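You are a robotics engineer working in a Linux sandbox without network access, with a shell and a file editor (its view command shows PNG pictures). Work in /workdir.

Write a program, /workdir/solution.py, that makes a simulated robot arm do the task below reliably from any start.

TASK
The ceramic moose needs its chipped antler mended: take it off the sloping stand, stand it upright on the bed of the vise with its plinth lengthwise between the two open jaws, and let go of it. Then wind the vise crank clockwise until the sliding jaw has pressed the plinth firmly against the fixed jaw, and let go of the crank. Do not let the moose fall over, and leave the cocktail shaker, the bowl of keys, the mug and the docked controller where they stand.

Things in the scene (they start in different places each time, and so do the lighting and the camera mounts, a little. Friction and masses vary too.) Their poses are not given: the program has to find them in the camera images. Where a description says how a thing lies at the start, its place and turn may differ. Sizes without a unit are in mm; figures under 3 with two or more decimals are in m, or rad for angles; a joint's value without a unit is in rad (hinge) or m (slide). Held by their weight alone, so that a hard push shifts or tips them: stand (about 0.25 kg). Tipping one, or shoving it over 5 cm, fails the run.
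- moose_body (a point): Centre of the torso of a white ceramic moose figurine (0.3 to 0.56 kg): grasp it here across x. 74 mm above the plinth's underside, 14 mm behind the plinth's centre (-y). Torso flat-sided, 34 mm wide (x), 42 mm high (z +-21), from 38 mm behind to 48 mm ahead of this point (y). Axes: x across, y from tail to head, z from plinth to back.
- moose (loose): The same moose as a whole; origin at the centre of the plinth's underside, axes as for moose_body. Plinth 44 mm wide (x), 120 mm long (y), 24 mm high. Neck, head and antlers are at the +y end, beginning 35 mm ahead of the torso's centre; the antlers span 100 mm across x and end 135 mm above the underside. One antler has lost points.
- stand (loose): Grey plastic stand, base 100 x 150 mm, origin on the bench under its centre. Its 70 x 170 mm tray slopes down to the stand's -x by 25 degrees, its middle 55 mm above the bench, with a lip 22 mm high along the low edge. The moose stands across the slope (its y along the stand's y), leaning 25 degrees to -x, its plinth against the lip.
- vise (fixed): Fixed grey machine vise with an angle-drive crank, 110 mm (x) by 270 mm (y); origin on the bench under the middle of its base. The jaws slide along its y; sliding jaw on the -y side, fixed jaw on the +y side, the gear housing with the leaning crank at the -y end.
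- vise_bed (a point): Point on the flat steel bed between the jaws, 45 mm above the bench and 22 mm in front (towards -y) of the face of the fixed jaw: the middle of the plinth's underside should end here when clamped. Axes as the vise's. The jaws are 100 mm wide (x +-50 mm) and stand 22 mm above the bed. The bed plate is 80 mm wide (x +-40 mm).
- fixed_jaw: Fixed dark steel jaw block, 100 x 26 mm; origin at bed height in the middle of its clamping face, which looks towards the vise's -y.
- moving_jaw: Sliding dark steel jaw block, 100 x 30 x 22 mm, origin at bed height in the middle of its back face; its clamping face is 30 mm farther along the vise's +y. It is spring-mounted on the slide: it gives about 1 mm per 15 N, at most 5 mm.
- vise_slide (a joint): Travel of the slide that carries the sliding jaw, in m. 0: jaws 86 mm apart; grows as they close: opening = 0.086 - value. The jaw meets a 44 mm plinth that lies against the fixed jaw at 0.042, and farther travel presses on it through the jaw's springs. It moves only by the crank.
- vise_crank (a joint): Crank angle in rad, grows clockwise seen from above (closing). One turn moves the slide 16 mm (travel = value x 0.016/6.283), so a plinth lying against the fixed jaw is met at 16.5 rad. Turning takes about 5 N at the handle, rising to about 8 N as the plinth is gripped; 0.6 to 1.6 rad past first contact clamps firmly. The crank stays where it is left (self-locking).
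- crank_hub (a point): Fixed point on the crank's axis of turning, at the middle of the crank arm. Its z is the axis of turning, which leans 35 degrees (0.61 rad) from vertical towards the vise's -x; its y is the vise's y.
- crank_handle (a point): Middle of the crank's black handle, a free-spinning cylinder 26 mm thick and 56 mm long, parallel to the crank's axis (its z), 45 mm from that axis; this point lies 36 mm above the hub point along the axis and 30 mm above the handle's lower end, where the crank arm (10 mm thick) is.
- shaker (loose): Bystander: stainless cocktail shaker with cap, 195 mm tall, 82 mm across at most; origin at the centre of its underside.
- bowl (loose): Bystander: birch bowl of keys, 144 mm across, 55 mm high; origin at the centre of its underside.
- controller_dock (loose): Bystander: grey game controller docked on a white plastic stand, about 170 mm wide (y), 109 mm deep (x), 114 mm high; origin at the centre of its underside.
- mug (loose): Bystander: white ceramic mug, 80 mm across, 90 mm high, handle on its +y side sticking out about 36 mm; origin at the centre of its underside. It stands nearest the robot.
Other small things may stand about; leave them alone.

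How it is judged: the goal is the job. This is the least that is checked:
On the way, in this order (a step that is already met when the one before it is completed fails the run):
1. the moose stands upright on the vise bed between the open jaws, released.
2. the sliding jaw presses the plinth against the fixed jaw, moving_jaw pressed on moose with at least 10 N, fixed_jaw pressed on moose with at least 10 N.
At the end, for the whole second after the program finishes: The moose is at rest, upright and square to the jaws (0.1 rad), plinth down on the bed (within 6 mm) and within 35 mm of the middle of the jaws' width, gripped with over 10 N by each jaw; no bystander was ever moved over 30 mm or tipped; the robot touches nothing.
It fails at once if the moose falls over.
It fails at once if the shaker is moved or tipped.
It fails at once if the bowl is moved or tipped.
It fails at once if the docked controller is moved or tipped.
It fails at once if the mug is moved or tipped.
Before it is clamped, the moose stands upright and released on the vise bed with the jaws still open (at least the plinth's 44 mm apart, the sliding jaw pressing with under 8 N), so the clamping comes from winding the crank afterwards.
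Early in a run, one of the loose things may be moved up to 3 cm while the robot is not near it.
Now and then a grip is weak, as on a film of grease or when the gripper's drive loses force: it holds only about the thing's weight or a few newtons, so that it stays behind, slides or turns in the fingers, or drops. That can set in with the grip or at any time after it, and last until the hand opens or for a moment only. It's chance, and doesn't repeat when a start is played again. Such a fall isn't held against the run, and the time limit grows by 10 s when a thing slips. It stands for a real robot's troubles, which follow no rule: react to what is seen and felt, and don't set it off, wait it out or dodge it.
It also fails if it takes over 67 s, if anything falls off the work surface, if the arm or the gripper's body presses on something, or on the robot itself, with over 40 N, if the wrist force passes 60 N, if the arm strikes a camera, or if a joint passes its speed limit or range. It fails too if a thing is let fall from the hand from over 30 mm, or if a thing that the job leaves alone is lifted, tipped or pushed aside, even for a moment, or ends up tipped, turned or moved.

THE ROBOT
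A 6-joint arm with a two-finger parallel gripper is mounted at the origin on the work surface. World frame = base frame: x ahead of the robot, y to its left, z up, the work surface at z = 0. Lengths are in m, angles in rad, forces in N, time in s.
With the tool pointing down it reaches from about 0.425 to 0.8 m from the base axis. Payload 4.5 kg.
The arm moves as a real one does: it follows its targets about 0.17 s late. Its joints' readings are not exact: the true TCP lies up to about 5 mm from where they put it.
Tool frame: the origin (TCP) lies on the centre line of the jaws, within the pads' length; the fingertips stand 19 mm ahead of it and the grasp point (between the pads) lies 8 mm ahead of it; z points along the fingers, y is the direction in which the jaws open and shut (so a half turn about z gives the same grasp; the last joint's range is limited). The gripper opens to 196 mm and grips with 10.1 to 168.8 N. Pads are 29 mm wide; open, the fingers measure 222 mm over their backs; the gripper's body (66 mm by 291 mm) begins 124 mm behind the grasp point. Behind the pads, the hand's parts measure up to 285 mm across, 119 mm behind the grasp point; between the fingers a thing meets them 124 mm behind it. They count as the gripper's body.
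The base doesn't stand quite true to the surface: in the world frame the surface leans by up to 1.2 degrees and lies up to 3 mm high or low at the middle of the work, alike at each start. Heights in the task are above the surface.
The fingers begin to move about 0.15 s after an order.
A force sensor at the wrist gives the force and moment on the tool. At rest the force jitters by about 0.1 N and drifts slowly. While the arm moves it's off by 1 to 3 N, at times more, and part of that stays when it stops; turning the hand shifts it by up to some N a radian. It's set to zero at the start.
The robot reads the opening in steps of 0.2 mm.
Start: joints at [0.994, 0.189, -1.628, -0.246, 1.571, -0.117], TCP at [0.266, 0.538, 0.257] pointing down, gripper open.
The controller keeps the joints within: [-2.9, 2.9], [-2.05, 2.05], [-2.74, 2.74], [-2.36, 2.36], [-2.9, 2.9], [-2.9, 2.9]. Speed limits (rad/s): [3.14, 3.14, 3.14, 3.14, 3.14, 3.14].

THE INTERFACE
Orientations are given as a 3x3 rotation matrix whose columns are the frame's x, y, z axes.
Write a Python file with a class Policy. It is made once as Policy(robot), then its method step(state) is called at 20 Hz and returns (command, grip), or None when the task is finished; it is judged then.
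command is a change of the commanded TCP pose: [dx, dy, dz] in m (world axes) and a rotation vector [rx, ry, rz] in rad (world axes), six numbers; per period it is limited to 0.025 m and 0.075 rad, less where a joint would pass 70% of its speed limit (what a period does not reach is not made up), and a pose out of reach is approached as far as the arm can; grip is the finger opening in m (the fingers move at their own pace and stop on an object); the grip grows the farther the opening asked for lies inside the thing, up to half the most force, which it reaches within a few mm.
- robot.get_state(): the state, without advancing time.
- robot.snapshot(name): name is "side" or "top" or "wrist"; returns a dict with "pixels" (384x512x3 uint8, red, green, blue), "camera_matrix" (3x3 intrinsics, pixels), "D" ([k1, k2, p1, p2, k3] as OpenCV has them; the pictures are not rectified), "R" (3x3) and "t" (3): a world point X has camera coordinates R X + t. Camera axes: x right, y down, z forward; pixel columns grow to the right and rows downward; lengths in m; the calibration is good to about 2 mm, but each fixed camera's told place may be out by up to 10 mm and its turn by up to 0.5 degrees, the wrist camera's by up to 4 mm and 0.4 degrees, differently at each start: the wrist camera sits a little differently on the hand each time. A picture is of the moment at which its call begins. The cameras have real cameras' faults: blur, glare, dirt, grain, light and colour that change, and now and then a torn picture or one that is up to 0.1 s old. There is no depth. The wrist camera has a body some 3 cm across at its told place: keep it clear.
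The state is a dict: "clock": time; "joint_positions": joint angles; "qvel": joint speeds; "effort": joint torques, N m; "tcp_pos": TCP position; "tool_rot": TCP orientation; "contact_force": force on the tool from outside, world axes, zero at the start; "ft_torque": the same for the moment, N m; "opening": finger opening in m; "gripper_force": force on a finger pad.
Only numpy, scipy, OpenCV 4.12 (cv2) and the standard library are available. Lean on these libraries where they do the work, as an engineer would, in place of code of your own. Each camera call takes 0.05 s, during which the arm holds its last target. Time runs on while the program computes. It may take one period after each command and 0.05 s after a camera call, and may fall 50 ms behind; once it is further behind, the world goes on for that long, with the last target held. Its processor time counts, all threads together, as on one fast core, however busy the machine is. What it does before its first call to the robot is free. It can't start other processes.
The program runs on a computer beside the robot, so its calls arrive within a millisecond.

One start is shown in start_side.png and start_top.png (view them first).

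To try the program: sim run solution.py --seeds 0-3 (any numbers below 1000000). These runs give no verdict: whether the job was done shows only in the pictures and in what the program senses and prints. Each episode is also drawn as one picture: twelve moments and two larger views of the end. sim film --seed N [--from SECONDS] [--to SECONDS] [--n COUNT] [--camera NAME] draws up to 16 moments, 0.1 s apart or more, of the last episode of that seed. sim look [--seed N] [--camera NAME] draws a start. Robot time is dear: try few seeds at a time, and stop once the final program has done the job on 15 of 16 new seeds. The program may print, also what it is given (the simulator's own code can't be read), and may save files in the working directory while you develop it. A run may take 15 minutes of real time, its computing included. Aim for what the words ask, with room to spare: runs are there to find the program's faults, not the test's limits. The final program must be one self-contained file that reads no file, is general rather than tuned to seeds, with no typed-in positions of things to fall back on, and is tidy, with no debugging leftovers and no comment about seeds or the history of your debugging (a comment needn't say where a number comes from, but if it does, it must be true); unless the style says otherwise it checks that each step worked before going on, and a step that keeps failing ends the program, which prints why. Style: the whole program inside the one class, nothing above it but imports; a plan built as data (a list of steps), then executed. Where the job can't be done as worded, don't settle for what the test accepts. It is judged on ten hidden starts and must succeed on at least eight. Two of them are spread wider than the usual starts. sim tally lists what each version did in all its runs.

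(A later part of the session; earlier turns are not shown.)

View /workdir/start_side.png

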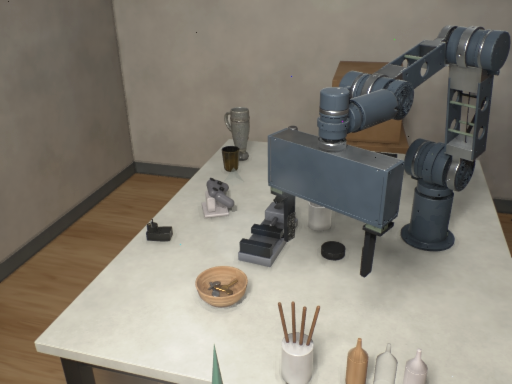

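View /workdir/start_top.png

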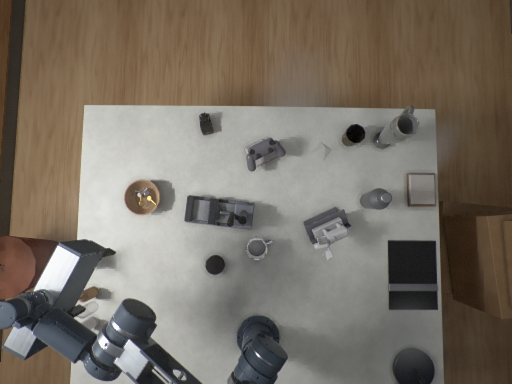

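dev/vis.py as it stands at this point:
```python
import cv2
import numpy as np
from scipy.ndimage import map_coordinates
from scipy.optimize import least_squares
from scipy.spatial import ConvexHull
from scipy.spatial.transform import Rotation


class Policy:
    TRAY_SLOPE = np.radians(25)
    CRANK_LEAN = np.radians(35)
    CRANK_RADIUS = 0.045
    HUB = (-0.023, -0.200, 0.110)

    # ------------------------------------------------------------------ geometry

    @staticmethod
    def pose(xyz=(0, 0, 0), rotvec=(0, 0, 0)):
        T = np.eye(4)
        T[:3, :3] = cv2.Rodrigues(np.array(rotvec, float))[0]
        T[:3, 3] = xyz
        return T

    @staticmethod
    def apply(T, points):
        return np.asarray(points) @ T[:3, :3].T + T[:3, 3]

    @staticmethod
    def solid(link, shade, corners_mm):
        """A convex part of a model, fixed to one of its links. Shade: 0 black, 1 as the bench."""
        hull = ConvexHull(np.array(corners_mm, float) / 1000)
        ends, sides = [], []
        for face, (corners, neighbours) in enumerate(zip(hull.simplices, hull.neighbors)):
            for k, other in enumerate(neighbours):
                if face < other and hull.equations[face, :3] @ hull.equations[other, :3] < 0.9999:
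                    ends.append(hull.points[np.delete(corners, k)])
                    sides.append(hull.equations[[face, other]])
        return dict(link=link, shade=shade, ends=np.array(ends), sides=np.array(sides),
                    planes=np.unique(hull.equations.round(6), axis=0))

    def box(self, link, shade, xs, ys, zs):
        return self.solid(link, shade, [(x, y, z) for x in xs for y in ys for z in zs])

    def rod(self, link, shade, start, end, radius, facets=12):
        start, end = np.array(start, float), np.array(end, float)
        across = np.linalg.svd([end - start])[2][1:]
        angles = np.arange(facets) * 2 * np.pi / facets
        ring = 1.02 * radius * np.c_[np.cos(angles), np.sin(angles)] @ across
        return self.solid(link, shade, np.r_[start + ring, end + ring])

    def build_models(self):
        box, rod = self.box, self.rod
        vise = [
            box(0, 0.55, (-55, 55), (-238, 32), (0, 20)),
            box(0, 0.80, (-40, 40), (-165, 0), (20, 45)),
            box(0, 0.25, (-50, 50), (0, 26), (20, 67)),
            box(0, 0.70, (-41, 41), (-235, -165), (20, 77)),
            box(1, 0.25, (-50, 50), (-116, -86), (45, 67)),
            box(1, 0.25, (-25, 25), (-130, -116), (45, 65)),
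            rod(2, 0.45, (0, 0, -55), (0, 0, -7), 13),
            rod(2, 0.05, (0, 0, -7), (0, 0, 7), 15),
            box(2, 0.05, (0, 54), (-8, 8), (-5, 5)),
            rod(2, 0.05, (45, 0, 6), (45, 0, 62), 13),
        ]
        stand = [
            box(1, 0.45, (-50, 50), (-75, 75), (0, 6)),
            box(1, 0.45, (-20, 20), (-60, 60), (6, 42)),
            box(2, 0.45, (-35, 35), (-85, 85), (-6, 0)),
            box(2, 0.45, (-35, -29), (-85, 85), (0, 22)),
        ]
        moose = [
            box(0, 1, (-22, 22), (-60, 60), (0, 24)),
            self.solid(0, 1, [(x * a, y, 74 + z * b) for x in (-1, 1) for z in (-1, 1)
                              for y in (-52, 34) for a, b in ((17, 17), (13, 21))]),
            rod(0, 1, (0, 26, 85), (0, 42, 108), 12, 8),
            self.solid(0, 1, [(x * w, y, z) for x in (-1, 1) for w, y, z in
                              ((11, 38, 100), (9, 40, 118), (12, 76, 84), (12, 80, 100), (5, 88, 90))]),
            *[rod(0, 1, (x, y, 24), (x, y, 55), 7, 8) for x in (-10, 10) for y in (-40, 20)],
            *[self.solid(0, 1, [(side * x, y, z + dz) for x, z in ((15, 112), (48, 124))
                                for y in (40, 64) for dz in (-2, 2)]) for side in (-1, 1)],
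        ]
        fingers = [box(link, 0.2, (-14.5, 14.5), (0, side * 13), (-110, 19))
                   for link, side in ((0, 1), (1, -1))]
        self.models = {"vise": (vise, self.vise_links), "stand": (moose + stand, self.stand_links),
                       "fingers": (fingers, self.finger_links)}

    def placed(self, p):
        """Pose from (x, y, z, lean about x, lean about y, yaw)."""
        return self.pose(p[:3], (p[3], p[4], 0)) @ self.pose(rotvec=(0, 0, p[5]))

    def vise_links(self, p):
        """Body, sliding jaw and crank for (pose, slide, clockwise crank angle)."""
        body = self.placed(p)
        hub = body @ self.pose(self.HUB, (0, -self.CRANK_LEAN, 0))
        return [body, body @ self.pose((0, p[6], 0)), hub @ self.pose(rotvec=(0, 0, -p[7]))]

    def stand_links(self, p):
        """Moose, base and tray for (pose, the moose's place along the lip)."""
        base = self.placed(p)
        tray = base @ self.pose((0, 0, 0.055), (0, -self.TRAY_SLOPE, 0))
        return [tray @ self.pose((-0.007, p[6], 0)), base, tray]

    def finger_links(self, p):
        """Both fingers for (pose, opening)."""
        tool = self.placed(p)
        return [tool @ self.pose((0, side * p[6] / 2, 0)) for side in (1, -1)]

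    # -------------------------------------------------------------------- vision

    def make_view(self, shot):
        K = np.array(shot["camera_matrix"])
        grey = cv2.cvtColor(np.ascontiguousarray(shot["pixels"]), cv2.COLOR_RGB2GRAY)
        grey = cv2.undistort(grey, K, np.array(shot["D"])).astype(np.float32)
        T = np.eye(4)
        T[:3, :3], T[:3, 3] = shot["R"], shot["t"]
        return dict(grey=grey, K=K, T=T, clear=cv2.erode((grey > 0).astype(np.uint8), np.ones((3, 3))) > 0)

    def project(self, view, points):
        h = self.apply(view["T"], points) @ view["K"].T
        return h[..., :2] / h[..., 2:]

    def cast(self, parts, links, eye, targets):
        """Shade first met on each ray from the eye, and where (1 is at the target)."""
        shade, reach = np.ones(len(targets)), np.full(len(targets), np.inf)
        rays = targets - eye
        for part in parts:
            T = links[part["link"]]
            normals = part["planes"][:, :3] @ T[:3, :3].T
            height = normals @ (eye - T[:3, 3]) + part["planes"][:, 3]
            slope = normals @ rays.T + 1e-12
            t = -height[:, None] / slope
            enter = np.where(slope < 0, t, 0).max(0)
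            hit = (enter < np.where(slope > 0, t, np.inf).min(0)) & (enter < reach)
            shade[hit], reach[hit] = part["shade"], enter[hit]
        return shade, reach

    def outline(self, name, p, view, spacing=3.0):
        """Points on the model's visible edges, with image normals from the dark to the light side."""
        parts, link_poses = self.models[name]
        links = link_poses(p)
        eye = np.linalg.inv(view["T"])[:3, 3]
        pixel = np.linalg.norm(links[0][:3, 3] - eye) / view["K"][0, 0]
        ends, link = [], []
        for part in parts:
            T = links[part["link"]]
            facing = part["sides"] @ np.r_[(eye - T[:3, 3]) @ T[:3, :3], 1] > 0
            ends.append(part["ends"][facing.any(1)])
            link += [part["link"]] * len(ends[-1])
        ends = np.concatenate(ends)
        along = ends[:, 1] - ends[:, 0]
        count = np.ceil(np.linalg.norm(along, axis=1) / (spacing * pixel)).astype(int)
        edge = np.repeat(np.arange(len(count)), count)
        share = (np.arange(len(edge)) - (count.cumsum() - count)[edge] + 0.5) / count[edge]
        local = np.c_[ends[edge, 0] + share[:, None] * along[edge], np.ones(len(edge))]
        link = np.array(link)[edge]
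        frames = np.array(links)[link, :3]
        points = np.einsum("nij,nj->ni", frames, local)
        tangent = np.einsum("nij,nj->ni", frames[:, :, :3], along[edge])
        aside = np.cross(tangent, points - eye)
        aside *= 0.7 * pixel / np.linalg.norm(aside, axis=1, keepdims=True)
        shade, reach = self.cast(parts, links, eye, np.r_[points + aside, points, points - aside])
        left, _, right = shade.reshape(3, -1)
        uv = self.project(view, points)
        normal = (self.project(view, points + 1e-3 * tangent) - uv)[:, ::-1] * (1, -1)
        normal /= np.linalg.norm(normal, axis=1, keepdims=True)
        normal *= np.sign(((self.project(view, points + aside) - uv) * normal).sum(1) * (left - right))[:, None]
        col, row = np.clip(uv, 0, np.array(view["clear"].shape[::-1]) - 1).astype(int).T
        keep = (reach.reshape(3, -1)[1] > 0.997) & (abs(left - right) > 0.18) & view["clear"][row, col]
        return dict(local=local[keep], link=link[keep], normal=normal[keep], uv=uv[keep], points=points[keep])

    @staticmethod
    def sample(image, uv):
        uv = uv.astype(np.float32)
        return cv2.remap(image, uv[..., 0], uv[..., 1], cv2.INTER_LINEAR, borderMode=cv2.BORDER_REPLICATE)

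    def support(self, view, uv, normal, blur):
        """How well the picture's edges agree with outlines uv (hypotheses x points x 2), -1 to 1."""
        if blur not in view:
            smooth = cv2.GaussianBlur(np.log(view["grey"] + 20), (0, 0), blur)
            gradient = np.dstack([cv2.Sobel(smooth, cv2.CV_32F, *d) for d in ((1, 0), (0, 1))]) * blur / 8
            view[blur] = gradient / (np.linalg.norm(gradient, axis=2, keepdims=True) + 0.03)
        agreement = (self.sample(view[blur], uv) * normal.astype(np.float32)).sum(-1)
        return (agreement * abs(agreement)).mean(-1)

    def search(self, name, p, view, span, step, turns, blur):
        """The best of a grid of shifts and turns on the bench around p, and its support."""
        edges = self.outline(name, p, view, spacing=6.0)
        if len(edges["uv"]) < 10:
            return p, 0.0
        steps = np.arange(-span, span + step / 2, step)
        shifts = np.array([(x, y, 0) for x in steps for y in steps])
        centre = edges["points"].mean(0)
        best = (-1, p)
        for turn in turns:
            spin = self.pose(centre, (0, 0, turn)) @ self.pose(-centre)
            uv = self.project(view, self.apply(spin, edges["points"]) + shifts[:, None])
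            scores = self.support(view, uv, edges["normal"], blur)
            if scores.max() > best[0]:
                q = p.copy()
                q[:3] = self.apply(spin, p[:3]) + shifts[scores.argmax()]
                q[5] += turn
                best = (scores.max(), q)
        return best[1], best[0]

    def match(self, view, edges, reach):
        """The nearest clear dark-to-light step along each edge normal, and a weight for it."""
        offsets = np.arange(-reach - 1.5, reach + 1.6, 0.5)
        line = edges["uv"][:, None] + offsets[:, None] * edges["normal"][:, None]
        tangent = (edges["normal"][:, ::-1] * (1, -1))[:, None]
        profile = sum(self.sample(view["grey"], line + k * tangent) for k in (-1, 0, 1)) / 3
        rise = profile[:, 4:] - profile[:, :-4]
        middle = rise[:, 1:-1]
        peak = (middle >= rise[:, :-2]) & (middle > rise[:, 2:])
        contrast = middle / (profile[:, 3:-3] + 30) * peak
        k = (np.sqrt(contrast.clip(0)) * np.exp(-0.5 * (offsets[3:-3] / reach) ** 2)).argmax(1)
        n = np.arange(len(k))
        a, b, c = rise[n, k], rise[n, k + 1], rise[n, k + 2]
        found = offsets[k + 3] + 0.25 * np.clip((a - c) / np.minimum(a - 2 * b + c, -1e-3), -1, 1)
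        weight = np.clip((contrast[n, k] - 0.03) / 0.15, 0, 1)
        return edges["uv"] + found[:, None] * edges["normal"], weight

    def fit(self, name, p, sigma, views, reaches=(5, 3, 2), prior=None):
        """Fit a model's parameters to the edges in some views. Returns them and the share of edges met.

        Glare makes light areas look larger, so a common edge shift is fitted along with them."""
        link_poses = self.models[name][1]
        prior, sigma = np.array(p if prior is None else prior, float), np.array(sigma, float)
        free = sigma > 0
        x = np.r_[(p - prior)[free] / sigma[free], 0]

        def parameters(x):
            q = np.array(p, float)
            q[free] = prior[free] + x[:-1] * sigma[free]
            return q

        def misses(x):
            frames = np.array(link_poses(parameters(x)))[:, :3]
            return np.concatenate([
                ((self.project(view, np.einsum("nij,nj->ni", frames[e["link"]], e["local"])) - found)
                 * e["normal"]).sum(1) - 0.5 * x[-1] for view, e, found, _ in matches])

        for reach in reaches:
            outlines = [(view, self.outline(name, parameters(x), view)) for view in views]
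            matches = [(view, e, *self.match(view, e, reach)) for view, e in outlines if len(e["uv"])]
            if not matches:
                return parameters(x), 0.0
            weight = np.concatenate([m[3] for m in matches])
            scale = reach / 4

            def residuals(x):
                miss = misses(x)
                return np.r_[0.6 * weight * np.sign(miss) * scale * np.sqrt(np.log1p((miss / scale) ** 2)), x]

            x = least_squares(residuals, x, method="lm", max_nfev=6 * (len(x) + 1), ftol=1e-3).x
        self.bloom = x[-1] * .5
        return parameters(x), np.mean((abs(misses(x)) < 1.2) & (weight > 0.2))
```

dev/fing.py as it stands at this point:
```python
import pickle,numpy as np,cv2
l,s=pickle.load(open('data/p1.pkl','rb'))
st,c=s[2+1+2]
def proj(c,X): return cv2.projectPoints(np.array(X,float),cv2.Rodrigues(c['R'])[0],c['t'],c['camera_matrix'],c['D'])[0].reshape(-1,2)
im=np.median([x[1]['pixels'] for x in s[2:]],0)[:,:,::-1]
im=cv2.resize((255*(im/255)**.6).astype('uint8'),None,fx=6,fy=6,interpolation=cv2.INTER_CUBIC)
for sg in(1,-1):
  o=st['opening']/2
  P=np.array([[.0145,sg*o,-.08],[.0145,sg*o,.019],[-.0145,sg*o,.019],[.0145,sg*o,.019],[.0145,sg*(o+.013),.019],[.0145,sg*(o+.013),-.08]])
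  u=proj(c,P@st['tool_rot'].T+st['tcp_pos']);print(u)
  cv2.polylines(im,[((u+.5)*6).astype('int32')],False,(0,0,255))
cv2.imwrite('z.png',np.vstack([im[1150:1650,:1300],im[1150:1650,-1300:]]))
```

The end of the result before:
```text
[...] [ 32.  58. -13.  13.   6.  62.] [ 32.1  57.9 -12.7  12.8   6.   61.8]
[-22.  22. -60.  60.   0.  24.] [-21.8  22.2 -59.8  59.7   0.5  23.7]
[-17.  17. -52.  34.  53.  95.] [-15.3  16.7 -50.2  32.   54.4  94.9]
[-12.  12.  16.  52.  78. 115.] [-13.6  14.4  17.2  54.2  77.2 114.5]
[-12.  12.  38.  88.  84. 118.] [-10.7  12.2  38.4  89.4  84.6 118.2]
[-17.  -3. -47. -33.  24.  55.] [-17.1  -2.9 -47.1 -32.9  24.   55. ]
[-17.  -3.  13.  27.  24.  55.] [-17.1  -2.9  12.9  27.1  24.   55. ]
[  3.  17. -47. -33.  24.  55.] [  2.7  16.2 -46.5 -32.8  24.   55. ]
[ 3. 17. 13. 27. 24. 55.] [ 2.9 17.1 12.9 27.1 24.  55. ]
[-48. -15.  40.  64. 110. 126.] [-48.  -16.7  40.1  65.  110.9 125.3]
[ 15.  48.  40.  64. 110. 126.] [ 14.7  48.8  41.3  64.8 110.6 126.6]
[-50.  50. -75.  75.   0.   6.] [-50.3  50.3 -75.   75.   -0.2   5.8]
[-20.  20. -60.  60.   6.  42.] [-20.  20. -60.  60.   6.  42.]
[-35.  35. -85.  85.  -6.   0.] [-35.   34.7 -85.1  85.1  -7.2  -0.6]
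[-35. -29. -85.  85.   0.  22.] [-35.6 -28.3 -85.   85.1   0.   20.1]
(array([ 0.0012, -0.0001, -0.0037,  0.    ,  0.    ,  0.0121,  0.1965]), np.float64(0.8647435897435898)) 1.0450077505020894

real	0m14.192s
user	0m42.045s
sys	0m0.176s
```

```bash
cd /workdir; python3 - <<'E'
s=open('dev/vis.py').read()
s=s.replace("(-0.023, -0.200, 0.110)","(-0.020, -0.205, 0.1125)").replace("(-238, 32), (0, 20)","(-242, 27), (0, 25)").replace("(-165, 0), (20, 45)","(-169, 0), (25, 45)").replace("(0, 26), (20, 67)","(0, 26), (25, 67)").replace("(-41, 41), (-235, -165), (20, 77)","(-42, 42), (-241, -169), (25, 77)").replace("(-25, 25), (-130, -116)","(-26, 26), (-129, -116)").replace("(0, 0, 7), 15)","(0, 0, 7), 15.5)").replace("(-85, 85), (-6, 0)","(-85, 85), (-7, 0)").replace("(-85, 85), (0, 22)","(-85, 85), (0, 21)")
s+='''
    def plan_view(self, name, p, xs, ys, cell):
        """The model's shades seen from straight above, rows along x and columns along y."""
        parts, link_poses = self.models[name]
        x, y = np.meshgrid(np.arange(*xs, cell / 2), np.arange(*ys, cell / 2), indexing="ij")
        ground = np.c_[x.ravel(), y.ravel(), np.zeros(x.size)]
        shade = self.cast(parts, link_poses(p), np.array([0, 0, 5.0]), ground)[0].reshape(x.shape)
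        return cv2.resize(shade.astype(np.float32), None, fx=0.5, fy=0.5, interpolation=cv2.INTER_AREA)

    def spot(self, name, view, count=6):
        """Places where the overhead picture shows a model, as (support, parameters), best first."""
        cell = 0.005
        template, corner, rest = self.templates[name]
        x, y = np.meshgrid(np.arange(0.2, 1.0, cell), np.arange(-0.7, 0.7, cell), indexing="ij")
        grid = np.dstack([x, y, np.zeros_like(x)])
        found = []
        for yaw in np.arange(-0.9, 0.91, 0.1):
            turned = self.apply(self.pose((0.6, 0, 0.055), (0, 0, yaw)), grid - (0.6, 0, 0))
            plan = np.log(self.sample(view["grey"], self.project(view, turned)) + 20)
            likeness = cv2.matchTemplate(plan, template, cv2.TM_CCOEFF_NORMED)
            peaks = (likeness == cv2.dilate(likeness, np.ones((15, 15)))) & (likeness > 0.2)
            for i, j in zip(*np.nonzero(peaks)):
                origin = turned[i, j] - self.apply(self.pose(rotvec=(0, 0, yaw)), (*corner, 0.055))
                if 0.3 < np.hypot(*origin[:2]) < 0.9:
                    found.append((likeness[i, j], np.r_[origin, 0, 0, yaw, rest]))
        distinct = []
        for likeness, p in sorted(found, key=lambda f: -f[0]):
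            if len(distinct) < count and all(np.linalg.norm(p[:2] - q[:2]) > 0.04 for _, q in distinct):
                distinct.append((likeness, p))
        ranked = []
        for likeness, p in distinct:
            p, support = self.search(name, p, view, 0.016, 0.004, np.arange(-0.15, 0.16, 0.05), 1.0, 2.0)
            ranked.append((support + likeness / 2, p,support,likeness))
        return sorted(ranked, key=lambda r: -r[0])
'''
s=s.replace("turns, blur):","turns, blur, spacing=6.0):").replace("spacing=6.0)\n        if","spacing)\n        if")
s=s.replace('''self.finger_links)}
''','''self.finger_links)}
        self.templates = {
            name: (self.plan_view(name, np.r_[np.zeros(6), rest], xs, ys, 0.005), (xs[0], ys[0]), rest)
            for name, xs, ys, rest in (("vise", (-0.075, 0.075), (-0.26, 0.05), (0, 0)),
                                       ("stand", (-0.08, 0.07), (-0.105, 0.105), (0,)))}
''')
open('dev/vis.py','w').write(s)
E
cat > dev/t2.py <<'E'
import sys,pickle,time;sys.path.insert(0,'dev')
from vis import *
np.set_printoptions(precision=3,suppress=True,linewidth=150)
P=Policy();P.build_models()
l,s=pickle.load(open('data/p1.pkl','rb'));c=s[0][1]
ims=[];R=[]
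for i in list(range(1,7))+list(range(9,49)):
    im=cv2.imread(f'pics/look_{i}.png');v=P.make_view(dict(c,pixels=im[:,:,::-1]));t=time.time();o=''
    im=cv2.resize(cv2.undistort(im,c['camera_matrix'],c['D']),None,fx=1,fy=1)
    for n,col in(('vise',(0,0,255)),('stand',(0,255,0))):
        r=P.spot(n,v);p=r[0][1];o+=f'{n} {p[[0,1,5]]} {r[0][2]:.2f} {r[0][3]:.2f} | {r[1][2]:.2f} {r[1][3]:.2f}  ';R.append(p[:6])
        for u in P.outline(n,p,v,2)['uv']: im[int(u[1]+.5),int(u[0]+.5)]=col
    print(i,o,round(time.time()-t,2));ims.append(im[130:270,110:430])
np.save('data/poses.npy',R)
ims+=[ims[0]*0]*2
cv2.imwrite('m.png',np.vstack([np.hstack(ims[i:i+6]) for i in range(0,48,6)]))
E
OMP_NUM_THREADS=1 python3 dev/t2.py
```

View /workdir/m.png

```text
1 vise [ 0.614  0.374 -0.35 ] 0.29 0.56 | 0.16 0.45  stand [ 0.603 -0.093  0.15 ] 0.35 0.69 | 0.17 0.58   0.22
2 vise [ 0.511 -0.223  0.35 ] 0.36 0.64 | 0.23 0.46  stand [ 0.562 -0.001  1.05 ] 0.18 0.57 | 0.13 0.52   0.23
3 vise [ 0.568  0.287 -0.3  ] 0.42 0.71 | 0.34 0.64  stand [ 0.558 -0.192 -0.45 ] 0.48 0.73 | 0.32 0.57   0.22
4 vise [ 0.575 -0.186 -0.   ] 0.44 0.71 | 0.28 0.52  stand [ 0.593  0.102 -0.35 ] 0.44 0.62 | 0.20 0.54   0.24
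5 vise [ 0.621  0.207 -0.3  ] 0.32 0.67 | 0.23 0.53  stand [ 0.561 -0.305 -0.3  ] 0.27 0.66 | 0.22 0.56   0.24
6 vise [ 0.513 -0.043 -0.15 ] 0.40 0.73 | 0.28 0.44  stand [ 0.557  0.284 -0.4  ] 0.45 0.52 | 0.20 0.61   0.21
9 vise [ 0.596  0.416 -0.1  ] 0.44 0.64 | 0.27 0.52  stand [ 0.625 -0.096 -0.15 ] 0.38 0.77 | 0.20 0.58   0.21
10 vise [ 0.495 -0.148 -0.2  ] 0.42 0.76 | 0.26 0.53  stand [0.514 0.156 0.25 ] 0.55 0.66 | 0.23 0.59   0.22
11 vise [0.544 0.385 0.15 ] 0.41 0.67 | 0.26 0.56  stand [ 0.597 -0.165 -0.15 ] 0.47 0.74 | 0.23 0.54   0.21
12 vise [ 0.472 -0.184  0.2  ] 0.38 0.69 | 0.20 0.52  stand [0.488 0.089 0.35 ] 0.52 0.57 | 0.18 0.62   0.22
13 vise [ 0.578  0.194 -0.3  ] 0.41 0.70 | 0.25 0.52  stand [ 0.507 -0.301  0.25 ] 0.44 0.76 | 0.18 0.55   0.22
14 vise [ 0.488  0.29  -0.35 ] 0.32 0.62 | 0.25 0.51  stand [ 0.451 -0.173 -0.35 ] 0.52 0.84 | 0.24 0.51   0.22
15 vise [ 0.496 -0.097 -0.25 ] 0.42 0.77 | 0.32 0.57  stand [ 0.469  0.239 -0.35 ] 0.46 0.68 | 0.12 0.60   0.22
16 vise [ 0.612 -0.139 -0.15 ] 0.43 0.76 | 0.28 0.57  stand [ 0.657  0.153 -0.45 ] 0.44 0.70 | 0.18 0.62   0.23
17 vise [ 0.506 -0.03   0.2  ] 0.37 0.66 | 0.22 0.47  stand [ 0.455 -0.153  0.45 ] 0.19 0.54 | 0.17 0.52   0.21
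18 vise [ 0.554  0.227 -0.35 ] 0.43 0.64 | 0.28 0.50  stand [ 0.507 -0.302 -0.2  ] 0.48 0.72 | 0.17 0.54   0.22
19 vise [ 0.483 -0.108 -0.1  ] 0.44 0.71 | 0.24 0.50  stand [0.434 0.344 0.15 ] 0.19 0.57 | 0.16 0.54   0.22
20 vise [ 0.621  0.203 -0.1  ] 0.42 0.71 | 0.23 0.47  stand [ 0.549 -0.297  0.1  ] 0.52 0.76 | 0.19 0.58   0.23
21 vise [ 0.698 -0.054 -0.3  ] 0.32 0.71 | 0.22 0.51  stand [ 0.57   0.449 -0.55 ] 0.19 0.63 | 0.18 0.55   0.22
22 vise [ 0.624 -0.106 -0.3  ] 0.36 0.74 | 0.26 0.52  stand [ 0.604  0.223 -0.   ] 0.35 0.51 | 0.28 0.54   0.23
23 vise [ 0.628 -0.06  -0.   ] 0.43 0.72 | 0.29 0.53  stand [ 0.584 -0.32   0.05 ] 0.27 0.55 | 0.23 0.55   0.23
24 vise [ 0.579  0.238 -0.25 ] 0.41 0.74 | 0.23 0.48  stand [ 0.553 -0.251 -0.3  ] 0.46 0.74 | 0.22 0.54   0.21
25 vise [ 0.617 -0.125  0.1  ] 0.52 0.79 | 0.28 0.53  stand [0.618 0.14  0.3  ] 0.49 0.77 | 0.20 0.49   0.22
26 vise [ 0.571  0.203 -0.3  ] 0.38 0.70 | 0.25 0.51  stand [ 0.532 -0.281 -0.3  ] 0.46 0.71 | 0.22 0.52   0.21
27 vise [ 0.495 -0.051 -0.05 ] 0.48 0.78 | 0.31 0.52  stand [ 0.481  0.249 -0.35 ] 0.42 0.57 | 0.21 0.56   0.22
28 vise [ 0.511  0.272 -0.1  ] 0.34 0.60 | 0.27 0.56  stand [ 0.486 -0.217  0.2  ] 0.42 0.66 | 0.21 0.60   0.22
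29 vise [0.598 0.248 0.1  ] 0.37 0.71 | 0.25 0.56  stand [ 0.634 -0.228 -0.3  ] 0.39 0.66 | 0.23 0.54   0.23
30 vise [ 0.579 -0.21  -0.15 ] 0.37 0.73 | 0.28 0.52  stand [ 0.537  0.063 -0.3  ] 0.43 0.63 | 0.24 0.53   0.23
31 vise [ 0.549  0.366 -0.35 ] 0.40 0.61 | 0.19 0.47  stand [ 0.442 -0.158  0.4  ] 0.52 0.82 | 0.14 0.56   0.23
32 vise [ 0.535  0.161 -0.15 ] 0.41 0.70 | 0.26 0.51  stand [ 0.521 -0.373 -0.15 ] 0.47 0.78 | 0.19 0.53   0.21
33 vise [0.47  0.197 0.1  ] 0.46 0.74 | 0.24 0.48  stand [ 0.539 -0.298 -0.3  ] 0.55 0.64 | 0.14 0.59   0.22
34 vise [ 0.636 -0.083 -0.05 ] 0.41 0.78 | 0.28 0.53  stand [ 0.648  0.217 -0.35 ] 0.49 0.66 | 0.27 0.56   0.24
35 vise [ 0.633  0.023 -0.1  ] 0.31 0.75 | 0.25 0.54  stand [ 0.457  0.478 -0.   ] 0.13 0.63 | 0.16 0.54   0.23
36 vise [ 0.672 -0.092 -0.2  ] 0.42 0.77 | 0.26 0.49  stand [ 0.644  0.224 -0.   ] 0.42 0.66 | 0.18 0.59   0.24
37 vise [0.454 0.311 0.1  ] 0.41 0.69 | 0.23 0.42  stand [ 0.487 -0.202  0.3  ] 0.44 0.79 | 0.18 0.52   0.23
38 vise [ 0.399 -0.214  0.3  ] 0.44 0.67 | 0.24 0.55  stand [0.449 0.13  0.3  ] 0.40 0.57 | 0.21 0.59   0.23
39 vise [ 0.543  0.233 -0.1  ] 0.41 0.73 | 0.27 0.55  stand [ 0.571 -0.274  0.3  ] 0.55 0.64 | 0.20 0.60   0.22
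40 vise [ 0.492 -0.126  0.15 ] 0.44 0.75 | 0.28 0.48  stand [ 0.533  0.193 -0.4  ] 0.34 0.60 | 0.15 0.52   0.24
41 vise [0.592 0.347 0.05 ] 0.36 0.59 | 0.29 0.55  stand [ 0.637 -0.174 -0.05 ] 0.42 0.55 | 0.25 0.53   0.22
42 vise [ 0.612  0.018 -0.15 ] 0.25 0.69 | 0.16 0.48  stand [ 0.586  0.31  -0.25 ] 0.40 0.60 | 0.20 0.55   0.23
43 vise [ 0.634  0.171 -0.2  ] 0.44 0.77 | 0.24 0.42  stand [ 0.607 -0.321  0.15 ] 0.47 0.72 | 0.16 0.57   0.23
44 vise [0.564 0.359 0.2  ] 0.39 0.60 | 0.21 0.53  stand [ 0.59  -0.175  0.05 ] 0.45 0.76 | 0.14 0.49   0.23
45 vise [0.513 0.294 0.1  ] 0.36 0.59 | 0.23 0.45  stand [ 0.458 -0.185  0.25 ] 0.52 0.64 | 0.24 0.60   0.22
46 vise [0.477 0.23  0.2  ] 0.43 0.75 | 0.27 0.49  stand [ 0.495 -0.274 -0.25 ] 0.35 0.74 | 0.22 0.51   0.22
47 vise [0.427 0.381 0.35 ] 0.32 0.56 | 0.25 0.51  stand [ 0.471 -0.075 -0.05 ] 0.36 0.62 | 0.21 0.62   0.22
48 vise [0.671 0.247 0.25 ] 0.30 0.70 | 0.24 0.50  stand [ 0.69  -0.253  0.05 ] 0.42 0.75 | 0.15 0.53   0.22
```

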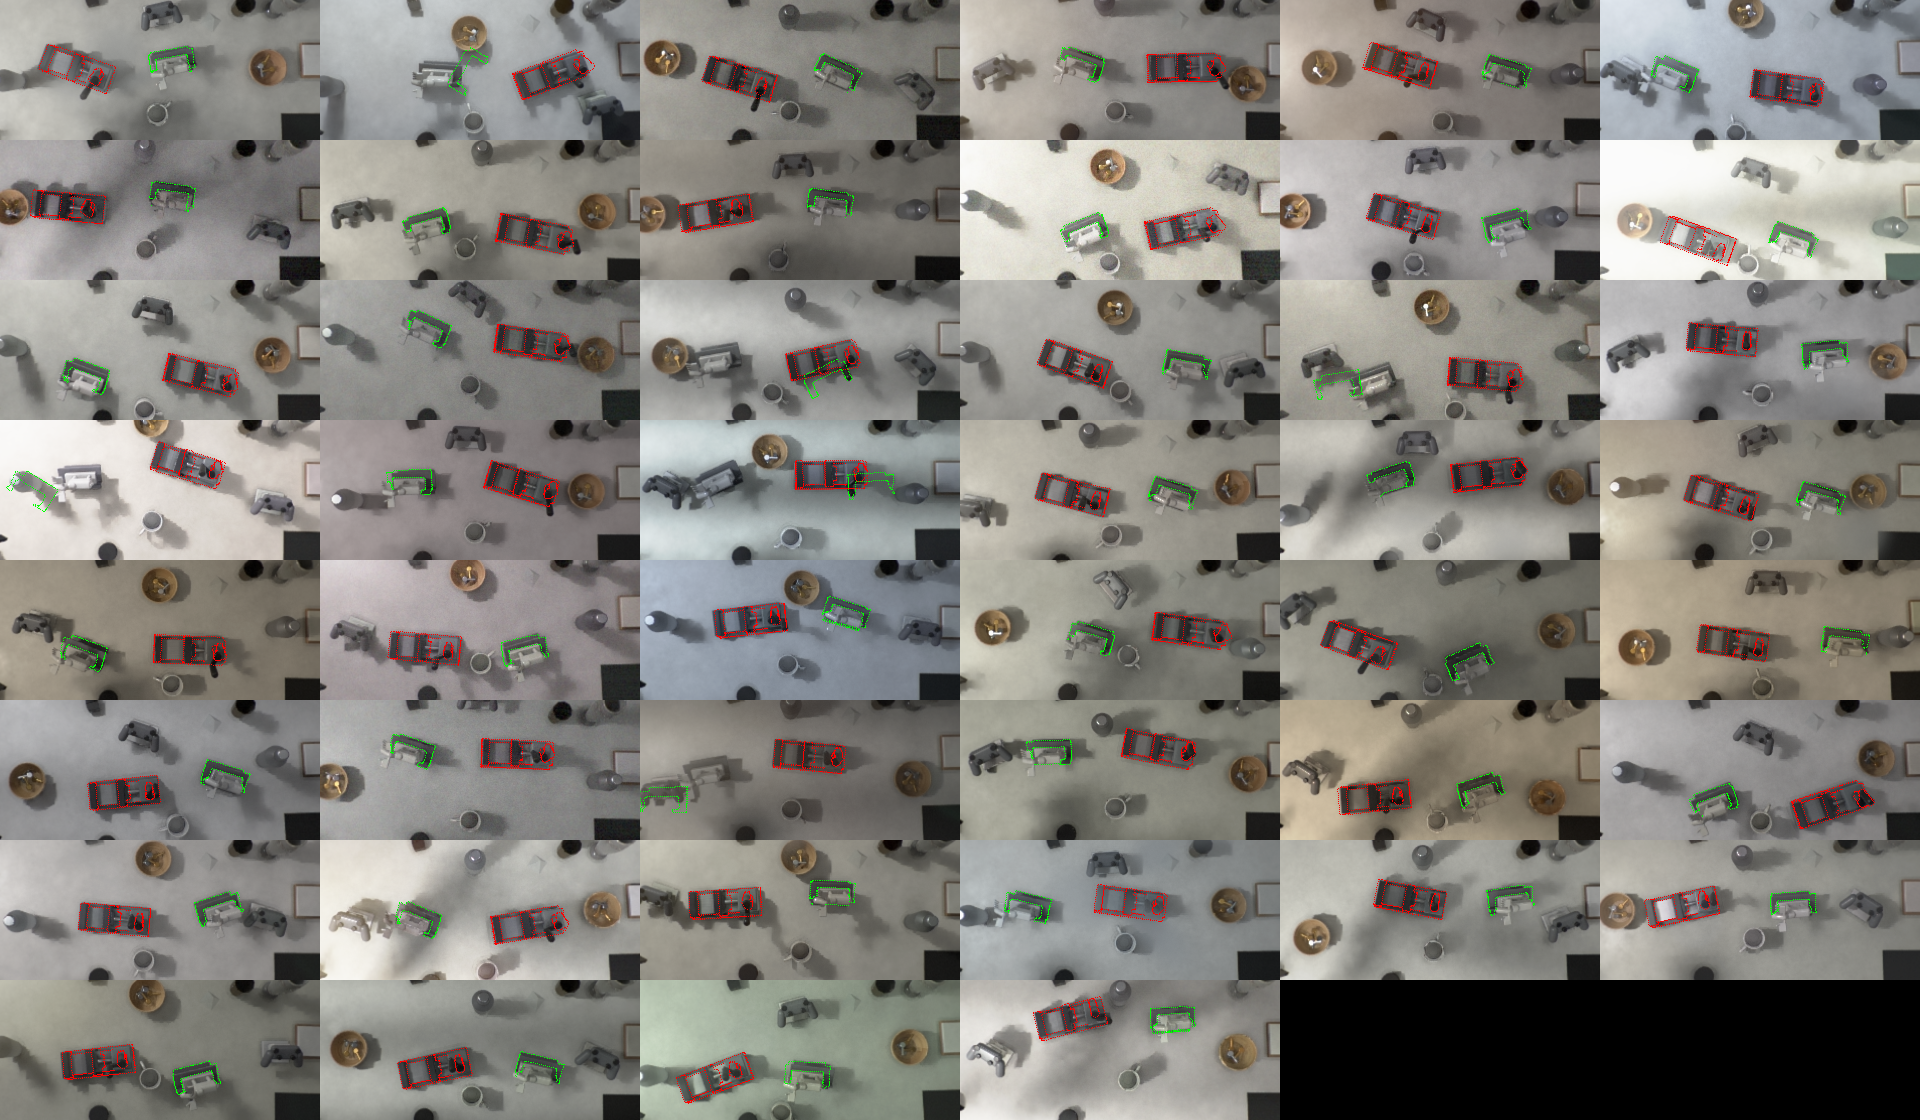

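```bash
cd /workdir; python3 - <<'E'
s=open('dev/vis.py').read()
s=s[:s.index("    def plan_view")]
a=s.index("        self.templates = {");b=s.index("    def placed")
s=s[:a]+'''        self.templates = {"vise": self.plan_template("vise", np.zeros(8)),
                          "stand": self.plan_template("stand", np.zeros(7))}

'''+s[b:]
a=s.index("    def support");b=s.index("    def search")
s=s[:a]+'''    @staticmethod
    def edge_field(grey, blur):
        """Direction from dark to light at each pixel: unit length at a clear edge, short elsewhere."""
        smooth = cv2.GaussianBlur(np.log(grey + 20), (0, 0), blur)
        dx, dy = (cv2.Sobel(smooth, cv2.CV_32F, *d, scale=blur / 8) for d in ((1, 0), (0, 1)))
        size = cv2.magnitude(dx, dy) + 0.03
        return cv2.merge([dx / size, dy / size])

    def support(self, view, uv, normal, blur):
        """How well the picture's edges agree with outlines uv (hypotheses x points x 2), -1 to 1."""
        if blur not in view:
            view[blur] = self.edge_field(view["grey"], blur)
        agreement = np.einsum("...ij,ij->...i", self.sample(view[blur], uv), normal.astype(np.float32))
        return (agreement * abs(agreement)).mean(-1)

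'''+s[b:]
s=s.replace("    CRANK_RADIUS","    CELL = 0.004\n    CRANK_RADIUS")
s+='''    def plan_template(self, name, p):
        """A model's edge normals seen from far above (rows along x), and the corner they start at."""
        far = 5.0
        view = dict(T=self.pose((0, 0, far), np.pi * np.sqrt([0.5, 0.5, 0])), clear=np.ones((200, 200), bool),
                    K=np.array([[far / self.CELL, 0, 100], [0, far / self.CELL, 100], [0, 0, 1]]))
        edges = self.outline(name, p, view, spacing=0.5)
        cells = edges["uv"].round().astype(int)[:, ::-1]
        template = np.zeros((*(np.ptp(cells, axis=0) + 1), 2), np.float32)
        np.add.at(template, tuple((cells - cells.min(0)).T), edges["normal"] / len(cells))
        return template, (cells.min(0) - 100) * self.CELL, p[6:]

    def spot(self, name, view, count=8):
        """Places where the overhead picture shows a model, best first."""
        template, corner, rest = self.templates[name]
        x, y = np.meshgrid(np.arange(-0.36, 0.36, self.CELL), np.arange(-0.66, 0.66, self.CELL), indexing="ij")
        grid = np.dstack([x, y, np.zeros_like(x)])
        found = []
        for yaw in np.arange(-0.9, 0.91, 0.1):
            turned = self.apply(self.pose((0.58, 0, 0.055), (0, 0, yaw)), grid)
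            field = self.edge_field(self.sample(view["grey"], self.project(view, turned)), 1.2)
            likeness = cv2.matchTemplate(field * abs(field), template, cv2.TM_CCORR)
            peaks = (likeness == cv2.dilate(likeness, np.ones((15, 15)))) & (likeness > 0.08)
            origins = turned[np.nonzero(peaks)] - self.apply(self.pose(rotvec=(0, 0, yaw)), (*corner, 0.055))
            found += [(score, np.r_[origin, 0, 0, yaw, rest]) for score, origin in zip(likeness[peaks], origins)
                      if 0.3 < np.hypot(*origin[:2]) < 0.9]
        distinct = []
        for _, p in sorted(found, key=lambda f: -f[0]):
            if len(distinct) < count and all(np.linalg.norm(p[:2] - q[:2]) > 0.04 for q in distinct):
                distinct.append(p)
        ranked = [self.search(name, p, view, 0.012, 0.003, np.arange(-0.1, 0.11, 0.05), 1.0, 2.0) for p in distinct]
        return sorted(ranked, key=lambda r: -r[1])

    def joints_for(self, T):
        """The arm's joints for a tool pose (elbow up, as at the start), or None if out of reach."""
        shoulder, upper, fore, offset, link, hand = 0.2644, 0.3739, 0.3106, 0.0701, 0.2245, 0.2986
        wrist = T[:3, 3] - hand * T[:3, 2]
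        radius = np.hypot(*wrist[:2])
        if radius <= offset:
            return None
        q1 = np.arctan2(wrist[1], wrist[0]) - np.arcsin(offset / radius)
        R = self.pose(rotvec=(0, 0, -q1))[:3, :3] @ T[:3, :3]
        pitch = np.arctan2(-R[2, 2], R[0, 2])
        out = np.array([np.sin(pitch), 0, np.cos(pitch)])
        x, z = np.sqrt(radius ** 2 - offset ** 2) - link * out[0], wrist[2] - shoulder - link * out[2]
        cosine = (x * x + z * z - upper ** 2 - fore ** 2) / (2 * upper * fore)
        if abs(cosine) > 1:
            return None
        bend = np.arccos(cosine)
        q2 = np.arctan2(x, z) - np.arctan2(fore * np.sin(bend), upper + fore * cosine)
        return np.array([q1, q2, -bend, pitch - q2 - bend, np.arccos(-R[1, 2]),
                         np.arctan2(-out @ R[:, 1], out @ R[:, 0])])
'''
open('dev/vis.py','w').write(s)
t=open('dev/t2.py').read()
t=t.replace("p=r[0][1];o+=f'{n} {p[[0,1,5]]} {r[0][2]:.2f} {r[0][3]:.2f} | {r[1][2]:.2f} {r[1][3]:.2f}  '","p=r[0][0];o+=f'{n} {p[[0,1,5]]} {r[0][1]:.2f} | {r[1][1] if len(r)>1 else 0:.2f}  '")
open('dev/t2.py','w').write(t)
E
OMP_NUM_THREADS=1 python3 dev/t2.py
cat dev/vis.py > dev/p2.py; cat >> dev/p2.py <<'E'
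    def __init__(s,r): s.r=r; s.build_models()
    def step(s,st):
        np.set_printoptions(precision=3,suppress=True)
        c=s.r.snapshot('top');v=s.make_view(c)
        print(-c['R'].T@c['t'],[s.spot(n,v)[0][0][[0,1,5]] for n in('vise','stand')])
E
sim run dev/p2.py --seeds 11,28,35,42,44 | grep -v peaks
```

```text
1 vise [ 0.614  0.375 -0.35 ] 0.29 | 0.16  stand [ 0.342 -0.601 -0.   ] 0.41 | 0.35   0.41
2 vise [ 0.514 -0.221  0.3  ] 0.37 | 0.18  stand [ 0.558  0.108 -0.1  ] 0.44 | 0.35   0.4
3 vise [ 0.569  0.288 -0.3  ] 0.42 | 0.34  stand [ 0.558 -0.19  -0.4  ] 0.46 | 0.43   0.39
4 vise [ 0.575 -0.189 -0.   ] 0.45 | 0.29  stand [ 0.592  0.1   -0.35 ] 0.43 | 0.33   0.41
5 vise [ 0.619  0.204 -0.3  ] 0.33 | 0.22  stand [ 0.321 -0.611 -0.   ] 0.44 | 0.26   0.42
6 vise [ 0.515 -0.043 -0.15 ] 0.43 | 0.27  stand [ 0.56   0.282 -0.4  ] 0.47 | 0.42   0.4
9 vise [ 0.595  0.413 -0.1  ] 0.45 | 0.35  stand [ 0.327 -0.592 -0.   ] 0.41 | 0.39   0.41
10 vise [ 0.496 -0.147 -0.2  ] 0.44 | 0.28  stand [0.514 0.157 0.2  ] 0.54 | 0.30   0.4
11 vise [0.546 0.383 0.15 ] 0.42 | 0.26  stand [ 0.595 -0.165 -0.15 ] 0.47 | 0.42   0.4
12 vise [ 0.475 -0.185  0.2  ] 0.38 | 0.24  stand [0.488 0.087 0.35 ] 0.53 | 0.41   0.39
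13 vise [ 0.579  0.196 -0.3  ] 0.41 | 0.25  stand [ 0.506 -0.303  0.25 ] 0.44 | 0.39   0.39
14 vise [ 0.487  0.289 -0.35 ] 0.32 | 0.26  stand [ 0.453 -0.173 -0.35 ] 0.52 | 0.30   0.39
15 vise [ 0.496 -0.097 -0.25 ] 0.43 | 0.28  stand [ 0.469  0.239 -0.35 ] 0.44 | 0.42   0.39
16 vise [ 0.611 -0.14  -0.15 ] 0.43 | 0.28  stand [ 0.655  0.155 -0.45 ] 0.45 | 0.41   0.4
17 vise [ 0.505 -0.029  0.2  ] 0.36 | 0.22  stand [ 0.352 -0.586 -0.   ] 0.41 | 0.40   0.39
18 vise [ 0.555  0.229 -0.35 ] 0.43 | 0.28  stand [ 0.509 -0.303 -0.2  ] 0.48 | 0.41   0.38
19 vise [ 0.48  -0.108 -0.1  ] 0.44 | 0.27  stand [0.459 0.208 0.25 ] 0.38 | 0.35   0.38
20 vise [ 0.621  0.205 -0.1  ] 0.42 | 0.24  stand [ 0.549 -0.298  0.1  ] 0.53 | 0.39   0.4
21 vise [ 0.7   -0.055 -0.3  ] 0.31 | 0.22  stand [0.623 0.26  0.05 ] 0.49 | 0.42   0.4
22 vise [ 0.624 -0.105 -0.3  ] 0.36 | 0.26  stand [ 0.337 -0.585 -0.   ] 0.42 | 0.35   0.38
23 vise [ 0.627 -0.06  -0.   ] 0.44 | 0.29  stand [0.618 0.269 0.45 ] 0.58 | 0.43   0.39
24 vise [ 0.582  0.238 -0.3  ] 0.42 | 0.23  stand [ 0.551 -0.254 -0.3  ] 0.46 | 0.42   0.38
25 vise [ 0.616 -0.125  0.1  ] 0.53 | 0.28  stand [0.619 0.141 0.3  ] 0.49 | 0.32   0.39
26 vise [ 0.572  0.204 -0.3  ] 0.38 | 0.25  stand [ 0.533 -0.279 -0.3  ] 0.46 | 0.35   0.38
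27 vise [ 0.493 -0.052 -0.05 ] 0.49 | 0.31  stand [ 0.324 -0.611 -0.   ] 0.42 | 0.42   0.38
28 vise [ 0.51   0.271 -0.1  ] 0.34 | 0.28  stand [ 0.487 -0.217  0.25 ] 0.43 | 0.37   0.37
29 vise [0.599 0.248 0.1  ] 0.38 | 0.27  stand [ 0.34  -0.592 -0.   ] 0.41 | 0.40   0.38
30 vise [ 0.58  -0.208 -0.15 ] 0.37 | 0.28  stand [ 0.537  0.064 -0.3  ] 0.45 | 0.41   0.38
31 vise [ 0.55   0.367 -0.35 ] 0.40 | 0.19  stand [ 0.443 -0.155  0.4  ] 0.52 | 0.40   0.38
32 vise [ 0.532  0.159 -0.15 ] 0.42 | 0.27  stand [ 0.52  -0.375 -0.15 ] 0.47 | 0.30   0.37
33 vise [0.468 0.199 0.1  ] 0.46 | 0.24  stand [ 0.541 -0.299 -0.35 ] 0.51 | 0.39   0.37
34 vise [ 0.637 -0.084 -0.05 ] 0.40 | 0.28  stand [ 0.649  0.218 -0.35 ] 0.50 | 0.37   0.37
35 vise [ 0.634  0.023 -0.1  ] 0.31 | 0.24  stand [0.571 0.308 0.2  ] 0.42 | 0.37   0.37
36 vise [ 0.673 -0.092 -0.2  ] 0.43 | 0.25  stand [ 0.647  0.223 -0.   ] 0.43 | 0.29   0.38
37 vise [0.456 0.311 0.05 ] 0.41 | 0.24  stand [ 0.489 -0.202  0.3  ] 0.43 | 0.42   0.36
38 vise [ 0.396 -0.212  0.3  ] 0.44 | 0.24  stand [0.447 0.132 0.3  ] 0.41 | 0.30   0.37
39 vise [ 0.546  0.233 -0.1  ] 0.40 | 0.28  stand [ 0.572 -0.274  0.35 ] 0.55 | 0.42   0.36
40 vise [ 0.494 -0.126  0.15 ] 0.44 | 0.28  stand [ 0.532  0.191 -0.4  ] 0.35 | 0.32   0.36
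41 vise [0.593 0.349 0.05 ] 0.36 | 0.26  stand [ 0.639 -0.174 -0.   ] 0.45 | 0.42   0.37
42 vise [ 0.615  0.02  -0.15 ] 0.25 | 0.19  stand [ 0.352 -0.586 -0.   ] 0.42 | 0.40   0.38
43 vise [ 0.634  0.173 -0.2  ] 0.44 | 0.24  stand [ 0.609 -0.318  0.1  ] 0.48 | 0.20   0.38
44 vise [0.563 0.356 0.2  ] 0.39 | 0.24  stand [ 0.591 -0.176  0.05 ] 0.43 | 0.40   0.37
45 vise [0.514 0.296 0.1  ] 0.36 | 0.23  stand [ 0.46  -0.185  0.2  ] 0.52 | 0.41   0.37
46 vise [0.479 0.229 0.2  ] 0.42 | 0.22  stand [ 0.337 -0.606 -0.   ] 0.41 | 0.35   0.37
47 vise [0.429 0.381 0.35 ] 0.33 | 0.25  stand [ 0.353 -0.608 -0.   ] 0.41 | 0.36   0.38
48 vise [0.676 0.246 0.2  ] 0.31 | 0.24  stand [ 0.691 -0.252  0.05 ] 0.41 | 0.28   0.38
seed 11: ran (1.7 s, 0.35 s of it while the program computed)
  printed:
    [ 0.469 -0.011  1.29 ] [array([ 0.473,  0.318, -0.35 ]), array([ 0.438, -0.153, -0.35 ])]
seed 28: ran (1.69 s, 0.34 s of it while the program computed)
  printed:
    [ 0.494 -0.007  1.288] [array([ 0.54 ,  0.409, -0.3  ]), array([ 0.448, -0.13 ,  0.4  ])]
seed 35: ran (1.72 s, 0.38 s of it while the program computed)
  printed:
    [ 0.491 -0.015  1.263] [array([ 0.395, -0.2  ,  0.3  ]), array([ 0.342, -0.605, -0.   ])]
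seed 42: ran (1.7 s, 0.35 s of it while the program computed)
  printed:
    [0.476 0.013 1.272] [array([0.481, 0.283, 0.15 ]), array([ 0.445, -0.202,  0.25 ])]
seed 44: ran (1.72 s, 0.37 s of it while the program computed)
  printed:
    [ 0.495 -0.007  1.272] [array([0.442, 0.397, 0.3  ]), array([ 0.349, -0.601, -0.   ])]
5 run
```

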